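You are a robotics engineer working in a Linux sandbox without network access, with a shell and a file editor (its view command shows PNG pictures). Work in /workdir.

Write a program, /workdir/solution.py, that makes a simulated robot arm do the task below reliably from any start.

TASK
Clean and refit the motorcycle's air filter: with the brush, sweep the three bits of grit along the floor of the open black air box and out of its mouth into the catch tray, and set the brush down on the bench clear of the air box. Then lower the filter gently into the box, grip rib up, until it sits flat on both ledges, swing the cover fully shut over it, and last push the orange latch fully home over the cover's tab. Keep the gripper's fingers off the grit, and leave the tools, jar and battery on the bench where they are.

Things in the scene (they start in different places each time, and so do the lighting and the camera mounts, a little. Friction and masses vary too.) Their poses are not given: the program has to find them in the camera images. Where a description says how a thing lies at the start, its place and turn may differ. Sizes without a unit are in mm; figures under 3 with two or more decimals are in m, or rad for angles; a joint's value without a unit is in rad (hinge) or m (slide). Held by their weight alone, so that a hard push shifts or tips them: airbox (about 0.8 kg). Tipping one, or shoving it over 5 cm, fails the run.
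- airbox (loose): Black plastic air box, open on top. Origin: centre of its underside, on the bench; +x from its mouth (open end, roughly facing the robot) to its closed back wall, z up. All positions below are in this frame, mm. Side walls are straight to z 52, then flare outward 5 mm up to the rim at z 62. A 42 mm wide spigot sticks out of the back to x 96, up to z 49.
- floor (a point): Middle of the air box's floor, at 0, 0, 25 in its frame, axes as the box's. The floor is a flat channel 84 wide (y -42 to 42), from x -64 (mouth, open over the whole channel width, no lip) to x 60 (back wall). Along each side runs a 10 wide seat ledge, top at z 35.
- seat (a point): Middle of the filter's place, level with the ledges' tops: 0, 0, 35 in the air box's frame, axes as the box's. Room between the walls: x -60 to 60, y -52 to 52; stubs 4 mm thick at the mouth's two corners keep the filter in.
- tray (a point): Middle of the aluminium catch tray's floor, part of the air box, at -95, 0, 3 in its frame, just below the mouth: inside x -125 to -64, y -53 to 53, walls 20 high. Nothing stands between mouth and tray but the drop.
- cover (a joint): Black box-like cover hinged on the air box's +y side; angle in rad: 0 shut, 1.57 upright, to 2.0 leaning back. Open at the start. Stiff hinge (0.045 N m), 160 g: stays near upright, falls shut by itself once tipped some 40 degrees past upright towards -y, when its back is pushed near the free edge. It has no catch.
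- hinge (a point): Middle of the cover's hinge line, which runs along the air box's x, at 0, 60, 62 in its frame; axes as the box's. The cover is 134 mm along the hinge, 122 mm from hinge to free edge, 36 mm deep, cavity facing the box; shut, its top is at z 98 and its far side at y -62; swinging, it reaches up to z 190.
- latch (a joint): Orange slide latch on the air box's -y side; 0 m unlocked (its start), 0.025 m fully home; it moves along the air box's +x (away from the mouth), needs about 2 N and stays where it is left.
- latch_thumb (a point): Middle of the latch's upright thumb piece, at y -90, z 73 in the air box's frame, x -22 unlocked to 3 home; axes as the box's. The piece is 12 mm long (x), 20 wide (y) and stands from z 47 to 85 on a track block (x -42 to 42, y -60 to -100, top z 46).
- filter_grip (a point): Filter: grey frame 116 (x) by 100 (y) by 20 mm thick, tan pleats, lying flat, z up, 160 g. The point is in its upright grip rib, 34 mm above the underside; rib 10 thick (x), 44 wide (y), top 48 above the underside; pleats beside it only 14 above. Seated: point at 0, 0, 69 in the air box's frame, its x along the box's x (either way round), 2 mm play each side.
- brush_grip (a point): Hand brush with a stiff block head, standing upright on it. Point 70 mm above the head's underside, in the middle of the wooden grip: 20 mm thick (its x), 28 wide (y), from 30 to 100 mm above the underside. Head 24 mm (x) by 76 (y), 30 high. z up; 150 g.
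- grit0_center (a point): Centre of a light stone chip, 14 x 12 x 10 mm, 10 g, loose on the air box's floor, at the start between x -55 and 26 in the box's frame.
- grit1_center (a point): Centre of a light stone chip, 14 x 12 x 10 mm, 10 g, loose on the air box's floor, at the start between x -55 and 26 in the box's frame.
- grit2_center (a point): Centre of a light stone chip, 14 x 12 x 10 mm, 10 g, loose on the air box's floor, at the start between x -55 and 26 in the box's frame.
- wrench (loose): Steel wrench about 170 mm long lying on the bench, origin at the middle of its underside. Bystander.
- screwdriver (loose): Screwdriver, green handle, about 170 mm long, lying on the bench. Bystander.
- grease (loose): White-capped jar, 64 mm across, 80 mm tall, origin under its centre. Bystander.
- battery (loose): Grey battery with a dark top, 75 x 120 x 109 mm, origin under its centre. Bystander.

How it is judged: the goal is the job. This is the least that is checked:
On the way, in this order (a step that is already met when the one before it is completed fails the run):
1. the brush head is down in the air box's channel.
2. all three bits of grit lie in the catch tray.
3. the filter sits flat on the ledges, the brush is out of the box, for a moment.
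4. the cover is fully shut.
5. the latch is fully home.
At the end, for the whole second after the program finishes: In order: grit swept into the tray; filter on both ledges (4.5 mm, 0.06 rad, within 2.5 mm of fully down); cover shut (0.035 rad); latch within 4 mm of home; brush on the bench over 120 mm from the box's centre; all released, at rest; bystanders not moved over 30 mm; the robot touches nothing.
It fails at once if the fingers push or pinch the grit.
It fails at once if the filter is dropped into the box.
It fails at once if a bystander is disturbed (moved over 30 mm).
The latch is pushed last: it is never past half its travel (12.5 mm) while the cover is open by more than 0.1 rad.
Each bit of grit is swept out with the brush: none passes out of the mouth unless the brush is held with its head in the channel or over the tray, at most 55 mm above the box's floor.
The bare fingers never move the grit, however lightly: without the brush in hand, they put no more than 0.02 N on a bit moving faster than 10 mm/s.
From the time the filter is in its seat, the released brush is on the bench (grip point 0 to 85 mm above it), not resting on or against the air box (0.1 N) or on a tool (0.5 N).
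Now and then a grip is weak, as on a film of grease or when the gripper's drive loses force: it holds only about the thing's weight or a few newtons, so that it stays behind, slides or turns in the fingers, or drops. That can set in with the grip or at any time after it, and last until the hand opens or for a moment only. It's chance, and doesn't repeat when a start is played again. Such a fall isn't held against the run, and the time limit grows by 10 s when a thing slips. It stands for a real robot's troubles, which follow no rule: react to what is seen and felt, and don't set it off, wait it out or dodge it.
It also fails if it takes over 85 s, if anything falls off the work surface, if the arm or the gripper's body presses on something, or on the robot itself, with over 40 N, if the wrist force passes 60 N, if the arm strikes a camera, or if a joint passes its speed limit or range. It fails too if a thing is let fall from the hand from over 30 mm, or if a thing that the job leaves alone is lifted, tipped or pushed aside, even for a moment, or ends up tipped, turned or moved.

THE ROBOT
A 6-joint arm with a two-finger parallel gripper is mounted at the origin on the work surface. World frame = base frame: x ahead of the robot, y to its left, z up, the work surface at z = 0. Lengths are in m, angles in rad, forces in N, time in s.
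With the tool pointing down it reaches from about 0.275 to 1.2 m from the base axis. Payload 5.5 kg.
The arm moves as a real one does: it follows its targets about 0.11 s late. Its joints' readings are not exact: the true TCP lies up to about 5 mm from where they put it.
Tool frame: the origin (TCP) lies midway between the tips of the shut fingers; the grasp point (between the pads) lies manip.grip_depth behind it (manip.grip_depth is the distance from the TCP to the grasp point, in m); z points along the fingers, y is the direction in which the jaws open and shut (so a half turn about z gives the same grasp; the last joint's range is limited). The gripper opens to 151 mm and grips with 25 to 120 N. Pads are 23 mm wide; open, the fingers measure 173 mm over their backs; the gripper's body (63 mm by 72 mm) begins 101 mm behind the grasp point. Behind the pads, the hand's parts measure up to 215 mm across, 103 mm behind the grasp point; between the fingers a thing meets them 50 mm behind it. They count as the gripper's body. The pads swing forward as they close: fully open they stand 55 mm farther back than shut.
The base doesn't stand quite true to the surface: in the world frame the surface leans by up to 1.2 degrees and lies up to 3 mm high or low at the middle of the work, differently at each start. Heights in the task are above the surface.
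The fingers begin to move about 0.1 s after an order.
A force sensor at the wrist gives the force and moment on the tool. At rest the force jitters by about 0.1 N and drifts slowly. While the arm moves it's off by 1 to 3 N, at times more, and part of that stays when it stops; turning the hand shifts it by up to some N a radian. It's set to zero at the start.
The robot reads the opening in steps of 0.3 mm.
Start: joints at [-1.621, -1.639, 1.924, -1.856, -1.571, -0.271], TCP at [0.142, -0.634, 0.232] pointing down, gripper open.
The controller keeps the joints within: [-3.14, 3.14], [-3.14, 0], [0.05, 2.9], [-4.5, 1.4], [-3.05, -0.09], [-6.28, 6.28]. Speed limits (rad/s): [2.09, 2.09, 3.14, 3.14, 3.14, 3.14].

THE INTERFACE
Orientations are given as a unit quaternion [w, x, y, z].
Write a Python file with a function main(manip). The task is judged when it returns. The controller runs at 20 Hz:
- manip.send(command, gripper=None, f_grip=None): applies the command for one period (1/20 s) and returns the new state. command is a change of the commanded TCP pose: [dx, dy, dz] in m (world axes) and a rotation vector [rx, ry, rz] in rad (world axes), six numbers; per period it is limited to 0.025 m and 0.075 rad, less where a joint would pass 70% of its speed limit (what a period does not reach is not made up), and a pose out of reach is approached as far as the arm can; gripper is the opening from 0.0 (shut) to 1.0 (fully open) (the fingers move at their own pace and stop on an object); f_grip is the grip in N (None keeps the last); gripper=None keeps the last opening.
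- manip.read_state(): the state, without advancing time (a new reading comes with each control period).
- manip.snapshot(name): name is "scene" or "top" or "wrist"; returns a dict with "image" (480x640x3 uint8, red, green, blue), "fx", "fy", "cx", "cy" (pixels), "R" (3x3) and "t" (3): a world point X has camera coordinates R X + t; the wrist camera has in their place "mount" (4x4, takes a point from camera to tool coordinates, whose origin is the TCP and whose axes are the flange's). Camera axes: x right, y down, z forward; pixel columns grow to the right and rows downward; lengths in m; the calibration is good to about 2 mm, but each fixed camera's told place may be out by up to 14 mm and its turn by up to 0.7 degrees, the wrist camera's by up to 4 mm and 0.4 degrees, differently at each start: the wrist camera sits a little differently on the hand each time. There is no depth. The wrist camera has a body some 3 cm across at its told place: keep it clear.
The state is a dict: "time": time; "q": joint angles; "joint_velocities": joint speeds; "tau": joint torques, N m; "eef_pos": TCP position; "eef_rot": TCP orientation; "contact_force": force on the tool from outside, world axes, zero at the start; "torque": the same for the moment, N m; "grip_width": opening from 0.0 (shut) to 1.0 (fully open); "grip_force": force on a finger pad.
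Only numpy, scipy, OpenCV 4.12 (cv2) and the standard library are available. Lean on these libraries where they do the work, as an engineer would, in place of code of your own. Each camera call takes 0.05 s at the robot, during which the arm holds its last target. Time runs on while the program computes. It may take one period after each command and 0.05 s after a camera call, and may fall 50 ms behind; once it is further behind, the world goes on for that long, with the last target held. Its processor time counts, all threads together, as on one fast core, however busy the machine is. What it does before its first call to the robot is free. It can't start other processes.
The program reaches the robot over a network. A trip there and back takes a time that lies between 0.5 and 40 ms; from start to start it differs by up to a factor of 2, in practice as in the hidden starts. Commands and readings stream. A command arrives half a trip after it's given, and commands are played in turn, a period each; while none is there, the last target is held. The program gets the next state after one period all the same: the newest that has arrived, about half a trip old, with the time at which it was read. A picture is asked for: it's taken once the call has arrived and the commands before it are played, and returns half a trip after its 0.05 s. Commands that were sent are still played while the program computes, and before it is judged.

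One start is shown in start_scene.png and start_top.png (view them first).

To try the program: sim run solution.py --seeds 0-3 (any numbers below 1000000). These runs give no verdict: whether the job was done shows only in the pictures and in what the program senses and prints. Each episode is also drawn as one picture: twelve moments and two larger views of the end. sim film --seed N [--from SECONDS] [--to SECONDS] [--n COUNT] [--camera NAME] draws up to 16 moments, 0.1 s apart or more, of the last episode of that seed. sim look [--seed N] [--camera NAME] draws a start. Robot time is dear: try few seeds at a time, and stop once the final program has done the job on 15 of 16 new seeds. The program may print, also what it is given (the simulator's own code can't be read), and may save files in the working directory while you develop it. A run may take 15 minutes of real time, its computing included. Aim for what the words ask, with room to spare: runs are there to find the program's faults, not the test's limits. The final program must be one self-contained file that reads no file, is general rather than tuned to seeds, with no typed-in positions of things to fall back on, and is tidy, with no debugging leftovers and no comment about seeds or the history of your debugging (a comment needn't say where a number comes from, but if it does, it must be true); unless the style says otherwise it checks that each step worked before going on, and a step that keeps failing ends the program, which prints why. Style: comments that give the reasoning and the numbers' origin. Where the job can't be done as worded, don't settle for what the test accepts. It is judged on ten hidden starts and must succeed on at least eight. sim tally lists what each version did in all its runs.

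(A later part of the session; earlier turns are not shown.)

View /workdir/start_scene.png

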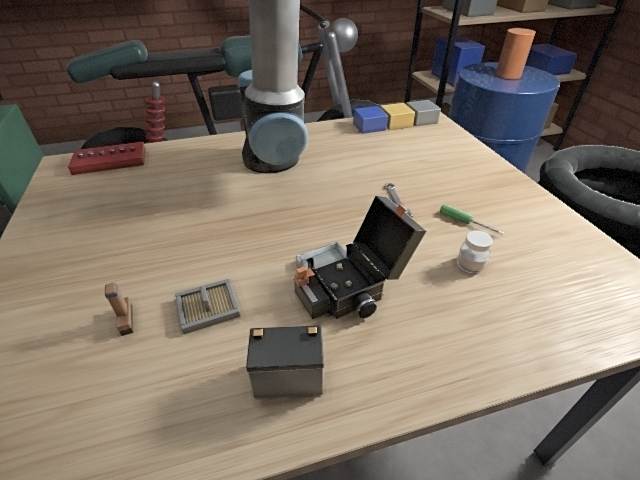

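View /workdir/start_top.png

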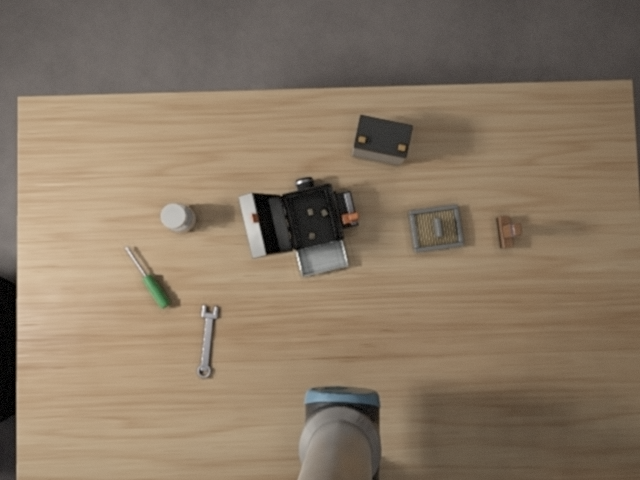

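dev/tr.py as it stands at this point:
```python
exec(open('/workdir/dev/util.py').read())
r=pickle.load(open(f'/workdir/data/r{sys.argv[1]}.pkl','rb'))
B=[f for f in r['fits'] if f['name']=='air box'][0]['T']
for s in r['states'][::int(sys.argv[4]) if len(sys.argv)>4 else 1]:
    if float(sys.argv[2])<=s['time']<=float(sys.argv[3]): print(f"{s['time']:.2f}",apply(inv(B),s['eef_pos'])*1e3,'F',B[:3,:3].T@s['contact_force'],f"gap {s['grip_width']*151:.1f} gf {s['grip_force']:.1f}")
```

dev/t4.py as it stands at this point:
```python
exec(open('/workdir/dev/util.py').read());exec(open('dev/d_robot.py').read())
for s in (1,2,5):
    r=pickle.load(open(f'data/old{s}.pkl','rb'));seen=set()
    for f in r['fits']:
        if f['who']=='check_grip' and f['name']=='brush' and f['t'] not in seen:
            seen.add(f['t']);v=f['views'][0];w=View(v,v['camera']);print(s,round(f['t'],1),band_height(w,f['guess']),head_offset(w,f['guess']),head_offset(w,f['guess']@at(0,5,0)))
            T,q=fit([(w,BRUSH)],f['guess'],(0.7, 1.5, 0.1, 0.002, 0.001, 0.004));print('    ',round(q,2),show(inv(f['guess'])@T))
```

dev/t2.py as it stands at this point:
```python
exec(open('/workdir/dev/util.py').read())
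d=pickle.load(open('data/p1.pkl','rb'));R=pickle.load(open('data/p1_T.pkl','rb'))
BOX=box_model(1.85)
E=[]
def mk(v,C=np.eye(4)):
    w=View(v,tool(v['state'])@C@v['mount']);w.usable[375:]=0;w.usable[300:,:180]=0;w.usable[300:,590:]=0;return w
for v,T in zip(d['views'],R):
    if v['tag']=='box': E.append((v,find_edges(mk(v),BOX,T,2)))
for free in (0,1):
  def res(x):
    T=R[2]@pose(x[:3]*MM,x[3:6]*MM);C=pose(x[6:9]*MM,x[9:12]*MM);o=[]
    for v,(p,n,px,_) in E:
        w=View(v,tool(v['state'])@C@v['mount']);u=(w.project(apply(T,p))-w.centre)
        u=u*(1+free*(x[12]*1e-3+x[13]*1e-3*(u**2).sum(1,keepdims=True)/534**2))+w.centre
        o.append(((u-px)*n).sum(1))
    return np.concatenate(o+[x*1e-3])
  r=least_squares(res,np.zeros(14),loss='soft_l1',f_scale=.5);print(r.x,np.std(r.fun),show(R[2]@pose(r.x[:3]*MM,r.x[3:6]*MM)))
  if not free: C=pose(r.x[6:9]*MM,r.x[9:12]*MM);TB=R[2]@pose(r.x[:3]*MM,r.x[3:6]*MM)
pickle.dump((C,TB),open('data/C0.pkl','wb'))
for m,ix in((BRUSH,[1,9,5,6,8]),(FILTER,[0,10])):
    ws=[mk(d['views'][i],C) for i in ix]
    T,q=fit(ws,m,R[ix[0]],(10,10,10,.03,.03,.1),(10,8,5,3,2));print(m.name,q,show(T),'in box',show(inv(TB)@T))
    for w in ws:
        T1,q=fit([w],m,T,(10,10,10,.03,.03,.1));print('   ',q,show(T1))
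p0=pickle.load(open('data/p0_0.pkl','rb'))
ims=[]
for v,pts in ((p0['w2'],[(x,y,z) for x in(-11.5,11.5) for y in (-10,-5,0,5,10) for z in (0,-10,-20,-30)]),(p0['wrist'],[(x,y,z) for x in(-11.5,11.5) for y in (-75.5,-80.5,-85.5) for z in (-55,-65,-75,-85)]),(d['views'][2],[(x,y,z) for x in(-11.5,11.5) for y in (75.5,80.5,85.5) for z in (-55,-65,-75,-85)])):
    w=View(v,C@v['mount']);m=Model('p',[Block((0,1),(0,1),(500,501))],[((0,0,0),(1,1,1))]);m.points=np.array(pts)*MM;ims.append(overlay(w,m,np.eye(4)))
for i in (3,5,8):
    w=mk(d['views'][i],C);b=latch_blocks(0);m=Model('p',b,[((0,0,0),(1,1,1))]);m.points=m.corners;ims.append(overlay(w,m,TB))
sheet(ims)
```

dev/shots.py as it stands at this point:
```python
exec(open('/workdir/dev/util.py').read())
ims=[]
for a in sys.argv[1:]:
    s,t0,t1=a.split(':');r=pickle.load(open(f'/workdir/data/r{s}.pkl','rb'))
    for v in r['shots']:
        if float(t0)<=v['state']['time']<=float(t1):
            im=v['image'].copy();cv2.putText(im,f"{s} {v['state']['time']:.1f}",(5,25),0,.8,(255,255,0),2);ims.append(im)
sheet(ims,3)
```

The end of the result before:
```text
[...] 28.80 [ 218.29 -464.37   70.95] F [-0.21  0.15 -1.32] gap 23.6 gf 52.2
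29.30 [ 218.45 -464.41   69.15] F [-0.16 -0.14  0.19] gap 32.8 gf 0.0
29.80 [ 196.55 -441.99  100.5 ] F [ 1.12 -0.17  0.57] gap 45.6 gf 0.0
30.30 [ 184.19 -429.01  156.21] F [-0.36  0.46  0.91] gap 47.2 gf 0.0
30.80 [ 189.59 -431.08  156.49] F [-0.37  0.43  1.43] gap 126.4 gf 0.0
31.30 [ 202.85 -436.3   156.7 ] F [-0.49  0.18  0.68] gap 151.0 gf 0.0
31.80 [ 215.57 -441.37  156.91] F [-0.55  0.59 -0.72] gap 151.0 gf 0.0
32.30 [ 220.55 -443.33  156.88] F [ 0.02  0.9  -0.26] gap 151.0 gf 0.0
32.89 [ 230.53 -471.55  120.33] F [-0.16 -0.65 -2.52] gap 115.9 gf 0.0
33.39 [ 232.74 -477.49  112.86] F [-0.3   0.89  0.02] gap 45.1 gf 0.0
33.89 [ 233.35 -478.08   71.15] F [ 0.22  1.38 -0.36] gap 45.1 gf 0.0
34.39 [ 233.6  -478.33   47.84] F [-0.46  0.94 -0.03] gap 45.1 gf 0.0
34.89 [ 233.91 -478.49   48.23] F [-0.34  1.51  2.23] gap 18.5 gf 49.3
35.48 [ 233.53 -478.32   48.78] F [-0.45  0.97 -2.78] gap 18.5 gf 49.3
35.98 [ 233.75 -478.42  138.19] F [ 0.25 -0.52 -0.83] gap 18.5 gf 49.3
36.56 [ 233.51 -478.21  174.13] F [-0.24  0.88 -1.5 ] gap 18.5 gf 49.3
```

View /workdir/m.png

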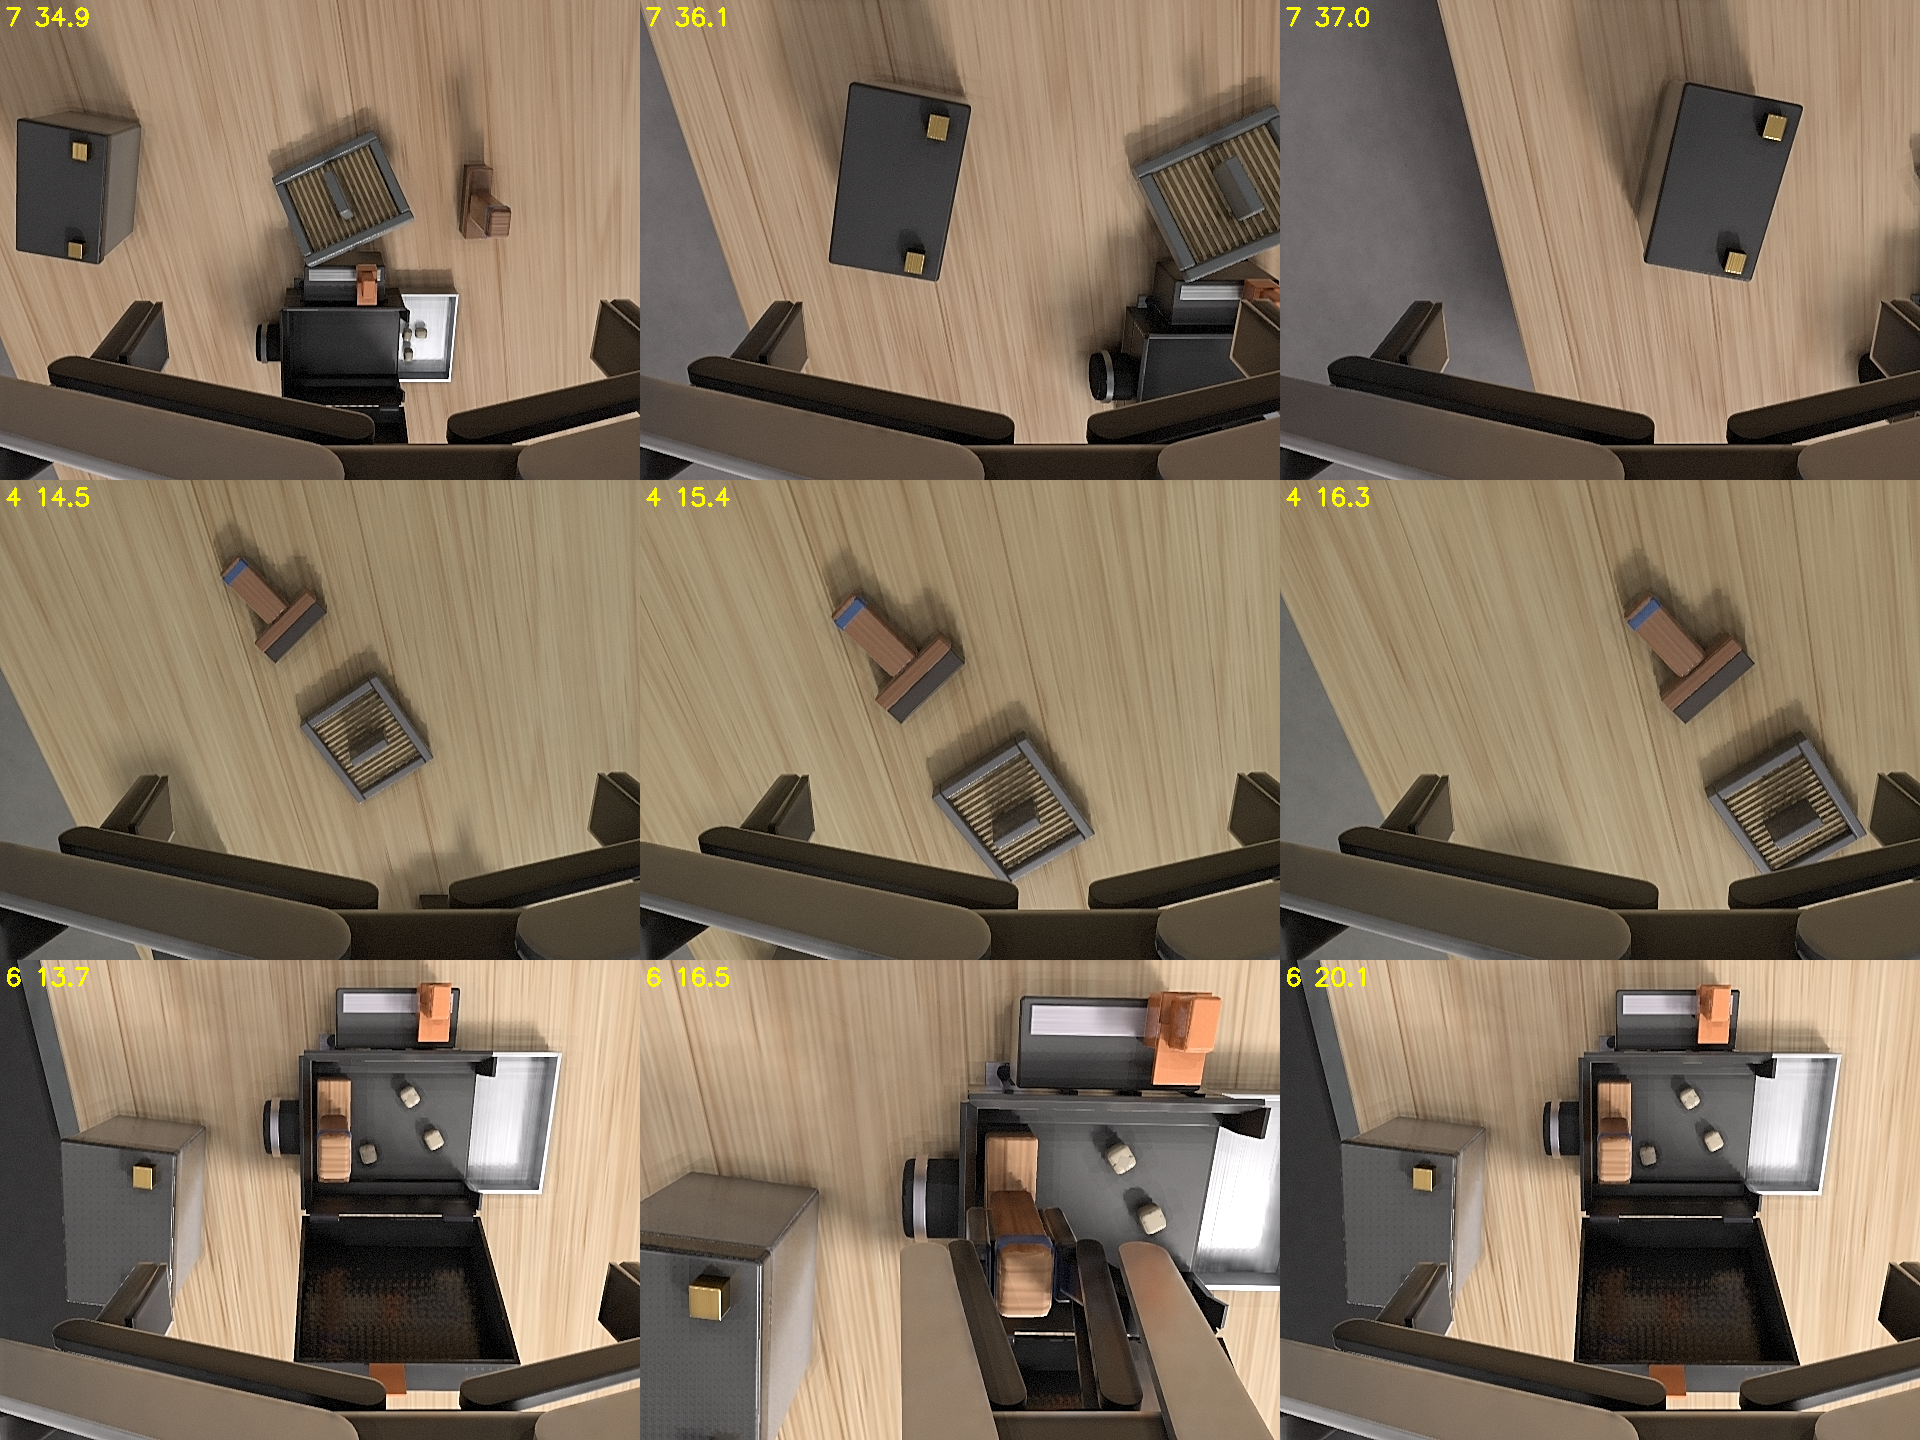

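```bash
cd /workdir; mkdir -p looks; for s in $(seq 100 139); do p=$(sim look --seed $s --camera top | awk '{print $2}'); cp $p looks/$s.png; done
cat > dev/t5.py <<'E'
exec(open('/workdir/dev/util.py').read());exec(open('dev/d_robot.py').read());exec(open('dev/e_job.py').read())
import glob
cal=pickle.load(open('data/p0_0.pkl','rb'))['top'];ims=[];cl=[]
shots=[(f[6:9],dict(cal,image=cv2.imread(f)[...,::-1].copy())) for f in sorted(glob.glob('looks/*.png'))]
shots+=[(str(s),pickle.load(open(f'data/r{s}.pkl','rb'))['shots'][0]) for s in range(8)]
_s=search;log=[]
def search(*a,**k):
    r=_s(*a,**k);log.append(round(r[0][0],2));return r
for n,sh in shots:
    top=fixed(sh);log.clear()
    try: sc=Scene(top)
    except Failure as e: print(n,e);continue
    L=list(log);second=[round(_s(top,m,[pose((.6,0,0),Z*y) for y in np.arange(0,3.14,.17)],.6,5*MM)[0][0],2) for m in (FILTER,BRUSH)]
    print(n,L,'2nd',second,'yaw',round(yaw_of(sc.box),2),sc.box[:2,3],sc.in_box(sc.where[FILTER])[:2].round(),sc.in_box(sc.where[BRUSH])[:2].round())
    im=sh['image'].copy()
    for m,T in sc.others(None):
        for p in top.project(apply(T,m.points)): cv2.circle(im,tuple(p.astype(int).tolist()),0,(0,255,0),-1)
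    ims.append(cv2.resize(im[90:390,150:600],(315,210),interpolation=cv2.INTER_AREA));cl.append(cv2.resize((top.classes()*255).astype('u1')[90:390,150:600],(315,210),interpolation=cv2.INTER_AREA))
sheet(ims,6);sheet(cl,6,'m2.png')
E
OMP_NUM_THREADS=1 python3 dev/t5.py
```

View /workdir/m.png

View /workdir/m2.png

```text
100 [0.68, 0.68, 0.68, 0.7, 0.65, 0.67, 0.61, 0.64] 2nd [0.37, 0.45] yaw -0.3 [0.67 0.06] [  98. -320.] [ -44. -362.]
101 [0.79, 0.79, 0.78, 0.79, 0.75, 0.76, 0.82, 0.83] 2nd [0.41, 0.29] yaw 0.1 [0.53 0.09] [ 115. -207.] [ -57. -448.]
102 [0.71, 0.71, 0.7, 0.72, 0.74, 0.75, 0.79, 0.79] 2nd [0.43, 0.44] yaw -0.14 [0.69 0.04] [ -53. -207.] [-189. -343.]
103 [0.8, 0.82, 0.8, 0.82, 0.81, 0.82, 0.8, 0.81] 2nd [0.39, 0.07] yaw 0.26 [0.64 0.11] [ -61. -227.] [-366. -465.]
104 [0.83, 0.83, 0.81, 0.83, 0.73, 0.8, 0.84, 0.92] 2nd [0.4, 0.39] yaw -0.3 [0.67 0.11] [-111. -397.] [  93. -441.]
105 [0.81, 0.79, 0.78, 0.79, 0.67, 0.69, 0.87, 0.87] 2nd [0.39, 0.08] yaw 0.02 [ 0.67 -0.03] [-190. -288.] [  22. -173.]
106 [0.84, 0.81, 0.8, 0.82, 0.73, 0.72, 0.82, 0.84] 2nd [0.38, 0.09] yaw -0.06 [0.56 0.02] [  45. -409.] [ -53. -282.]
107 [0.84, 0.82, 0.79, 0.8, 0.81, 0.82, 0.83, 0.93] 2nd [0.4, 0.2] yaw 0.18 [0.6  0.01] [   1. -213.] [-136. -295.]
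108 [0.83, 0.81, 0.81, 0.82, 0.8, 0.79, 0.61, 0.58] 2nd [0.4, 0.1] yaw -0.06 [ 0.56 -0.07] [ -97. -322.] [   2. -210.]
109 [0.82, 0.81, 0.81, 0.81, 0.76, 0.78, 0.71, 0.71] 2nd [0.4, 0.05] yaw -0.06 [0.48 0.12] [ -95. -404.] [ 221. -264.]
110 [0.8, 0.78, 0.77, 0.79, 0.77, 0.8, 0.73, 0.69] 2nd [0.41, 0.41] yaw -0.06 [0.64 0.11] [  66. -218.] [-247. -418.]
111 [0.82, 0.81, 0.79, 0.8, 0.8, 0.78, 0.82, 0.84] 2nd [0.37, 0.39] yaw 0.1 [0.6  0.09] [ -20. -407.] [-244. -413.]
112 [0.81, 0.81, 0.8, 0.82, 0.77, 0.79, 0.82, 0.82] 2nd [0.37, 0.65] yaw -0.3 [0.54 0.1 ] [  82. -411.] [ 195. -254.]
113 [0.72, 0.69, 0.68, 0.71, 0.65, 0.71, 0.79, 0.79] 2nd [0.42, 0.06] yaw 0.1 [ 0.62 -0.04] [-245. -153.] [ -60. -258.]
114 [0.72, 0.69, 0.72, 0.66, 0.77, 0.82, 0.71, 0.73] 2nd [0.38, 0.4] yaw 0.1 [0.69 0.08] [-264. -396.] [-115. -298.]
115 [0.77, 0.78, 0.76, 0.78, 0.69, 0.71, 0.84, 0.84] 2nd [0.42, 0.46] yaw 0.26 [0.67 0.15] [-256. -413.] [-204. -322.]
116 the top camera does not show the filter
117 [0.8, 0.8, 0.8, 0.81, 0.85, 0.84, 0.59, 0.6] 2nd [0.41, 0.5] yaw -0.06 [0.64 0.03] [  -6. -277.] [-194. -327.]
118 [0.78, 0.78, 0.77, 0.78, 0.75, 0.73, 0.85, 0.87] 2nd [0.39, 0.05] yaw -0.22 [0.57 0.19] [  89. -481.] [  10. -369.]
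119 [0.81, 0.81, 0.77, 0.81, 0.78, 0.79, 0.87, 0.83] 2nd [0.4, 0.09] yaw -0.22 [0.66 0.05] [  39. -364.] [-230. -412.]
120 [0.82, 0.8, 0.8, 0.82, 0.79, 0.82, 0.81, 0.83] 2nd [0.4, 0.11] yaw 0.1 [0.66 0.04] [-183. -370.] [  11. -179.]
121 [0.67, 0.66, 0.67, 0.67, 0.65, 0.69, 0.81, 0.82] 2nd [0.44, 0.07] yaw 0.1 [ 0.54 -0.07] [  38. -208.] [-174. -142.]
122 the top camera does not show the brush
123 [0.84, 0.81, 0.79, 0.81, 0.82, 0.8, 0.74, 0.77] 2nd [0.41, 0.39] yaw -0.22 [0.55 0.01] [ 140. -243.] [-107. -360.]
124 [0.83, 0.8, 0.8, 0.82, 0.67, 0.74, 0.83, 0.85] 2nd [0.38, 0.11] yaw 0.18 [ 0.69 -0.07] [-371. -257.] [ -76. -205.]
125 [0.67, 0.66, 0.64, 0.67, 0.68, 0.7, 0.54, 0.58] 2nd [0.38, 0.42] yaw -0.22 [0.67 0.06] [ -22. -513.] [-119. -213.]
126 [0.83, 0.81, 0.8, 0.81, 0.74, 0.76, 0.82, 0.92] 2nd [0.43, 0.1] yaw 0.34 [0.63 0.06] [-147. -170.] [-253. -315.]
127 [0.69, 0.69, 0.65, 0.71, 0.75, 0.79, 0.8, 0.81] 2nd [0.39, 0.11] yaw 0.26 [0.6 0.1] [-197. -372.] [-116. -261.]
128 [0.82, 0.82, 0.77, 0.81, 0.65, 0.66, 0.83, 0.91] 2nd [0.39, 0.22] yaw -0.06 [0.59 0.08] [ 104. -202.] [ -43. -337.]
129 [0.81, 0.81, 0.8, 0.82, 0.78, 0.84, 0.82, 0.84] 2nd [0.42, 0.08] yaw 0.18 [0.6  0.09] [-106. -247.] [-140. -367.]
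130 [0.82, 0.79, 0.81, 0.81, 0.74, 0.76, 0.85, 0.86] 2nd [0.44, 0.08] yaw -0.06 [ 0.49 -0.12] [-102. -230.] [  54. -214.]
131 [0.8, 0.79, 0.77, 0.79, 0.78, 0.83, 0.85, 0.84] 2nd [0.41, 0.65] yaw -0.14 [0.62 0.07] [-155. -485.] [  -2. -337.]
132 [0.81, 0.8, 0.78, 0.79, 0.76, 0.78, 0.8, 0.79] 2nd [0.39, 0.43] yaw 0.26 [0.61 0.09] [-292. -354.] [-141. -282.]
133 [0.68, 0.66, 0.68, 0.68, 0.74, 0.77, 0.87, 0.84] 2nd [0.4, 0.43] yaw 0.1 [ 0.6  -0.03] [ -51. -185.] [-227. -319.]
134 [0.81, 0.81, 0.8, 0.81, 0.72, 0.76, 0.87, 0.89] 2nd [0.41, 0.23] yaw 0.18 [0.56 0.14] [ -28. -243.] [-166. -415.]
135 [0.67, 0.65, 0.65, 0.64, 0.79, 0.8, 0.79, 0.79] 2nd [0.38, 0.39] yaw 0.34 [0.66 0.04] [-164. -180.] [-391. -338.]
136 [0.67, 0.65, 0.65, 0.66, 0.76, 0.73, 0.84, 0.86] 2nd [0.4, 0.08] yaw -0.06 [ 0.58 -0.01] [  46. -275.] [ 149. -168.]
137 [0.78, 0.79, 0.74, 0.78, 0.72, 0.73, 0.82, 0.84] 2nd [0.41, 0.39] yaw 0.1 [0.56 0.11] [-233. -352.] [   4. -286.]
138 [0.61, 0.61, 0.61, 0.62, 0.69, 0.71, 0.79, 0.83] 2nd [0.41, 0.06] yaw 0.26 [0.66 0.16] [-358. -381.] [-213. -421.]
139 [0.69, 0.69, 0.68, 0.69, 0.72, 0.74, 0.83, 0.87] 2nd [0.38, 0.13] yaw -0.3 [0.64 0.05] [  47. -445.] [  64. -298.]
0 [0.85, 0.84, 0.79, 0.85, 0.78, 0.78, 0.87, 0.87] 2nd [0.42, 0.1] yaw -0.3 [ 0.66 -0.05] [-106. -385.] [ -98. -149.]
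1 [0.78, 0.82, 0.75, 0.81, 0.8, 0.79, 0.86, 0.91] 2nd [0.37, 0.19] yaw 0.26 [0.61 0.17] [-103. -426.] [-236. -491.]
2 [0.83, 0.82, 0.81, 0.82, 0.72, 0.73, 0.87, 0.89] 2nd [0.39, 0.08] yaw -0.3 [0.62 0.01] [  37. -317.] [ -67. -436.]
3 [0.81, 0.79, 0.79, 0.79, 0.81, 0.85, 0.63, 0.59] 2nd [0.39, 0.05] yaw 0.02 [ 0.64 -0.05] [-212. -226.] [-112. -118.]
4 [0.81, 0.8, 0.79, 0.8, 0.75, 0.78, 0.82, 0.88] 2nd [0.38, 0.1] yaw -0.3 [0.55 0.12] [ 125. -307.] [ 182. -458.]
5 [0.76, 0.78, 0.75, 0.78, 0.73, 0.73, 0.71, 0.71] 2nd [0.39, 0.06] yaw -0.14 [0.57 0.17] [  46. -497.] [ -16. -304.]
6 [0.7, 0.69, 0.67, 0.7, 0.75, 0.78, 0.51, 0.53] 2nd [0.41, 0.08] yaw -0.06 [ 0.69 -0.06] [-138. -365.] [-115. -127.]
7 [0.81, 0.81, 0.81, 0.8, 0.72, 0.78, 0.55, 0.55] 2nd [0.38, 0.08] yaw -0.14 [0.55 0.1 ] [ -22. -438.] [ 131. -322.]
```

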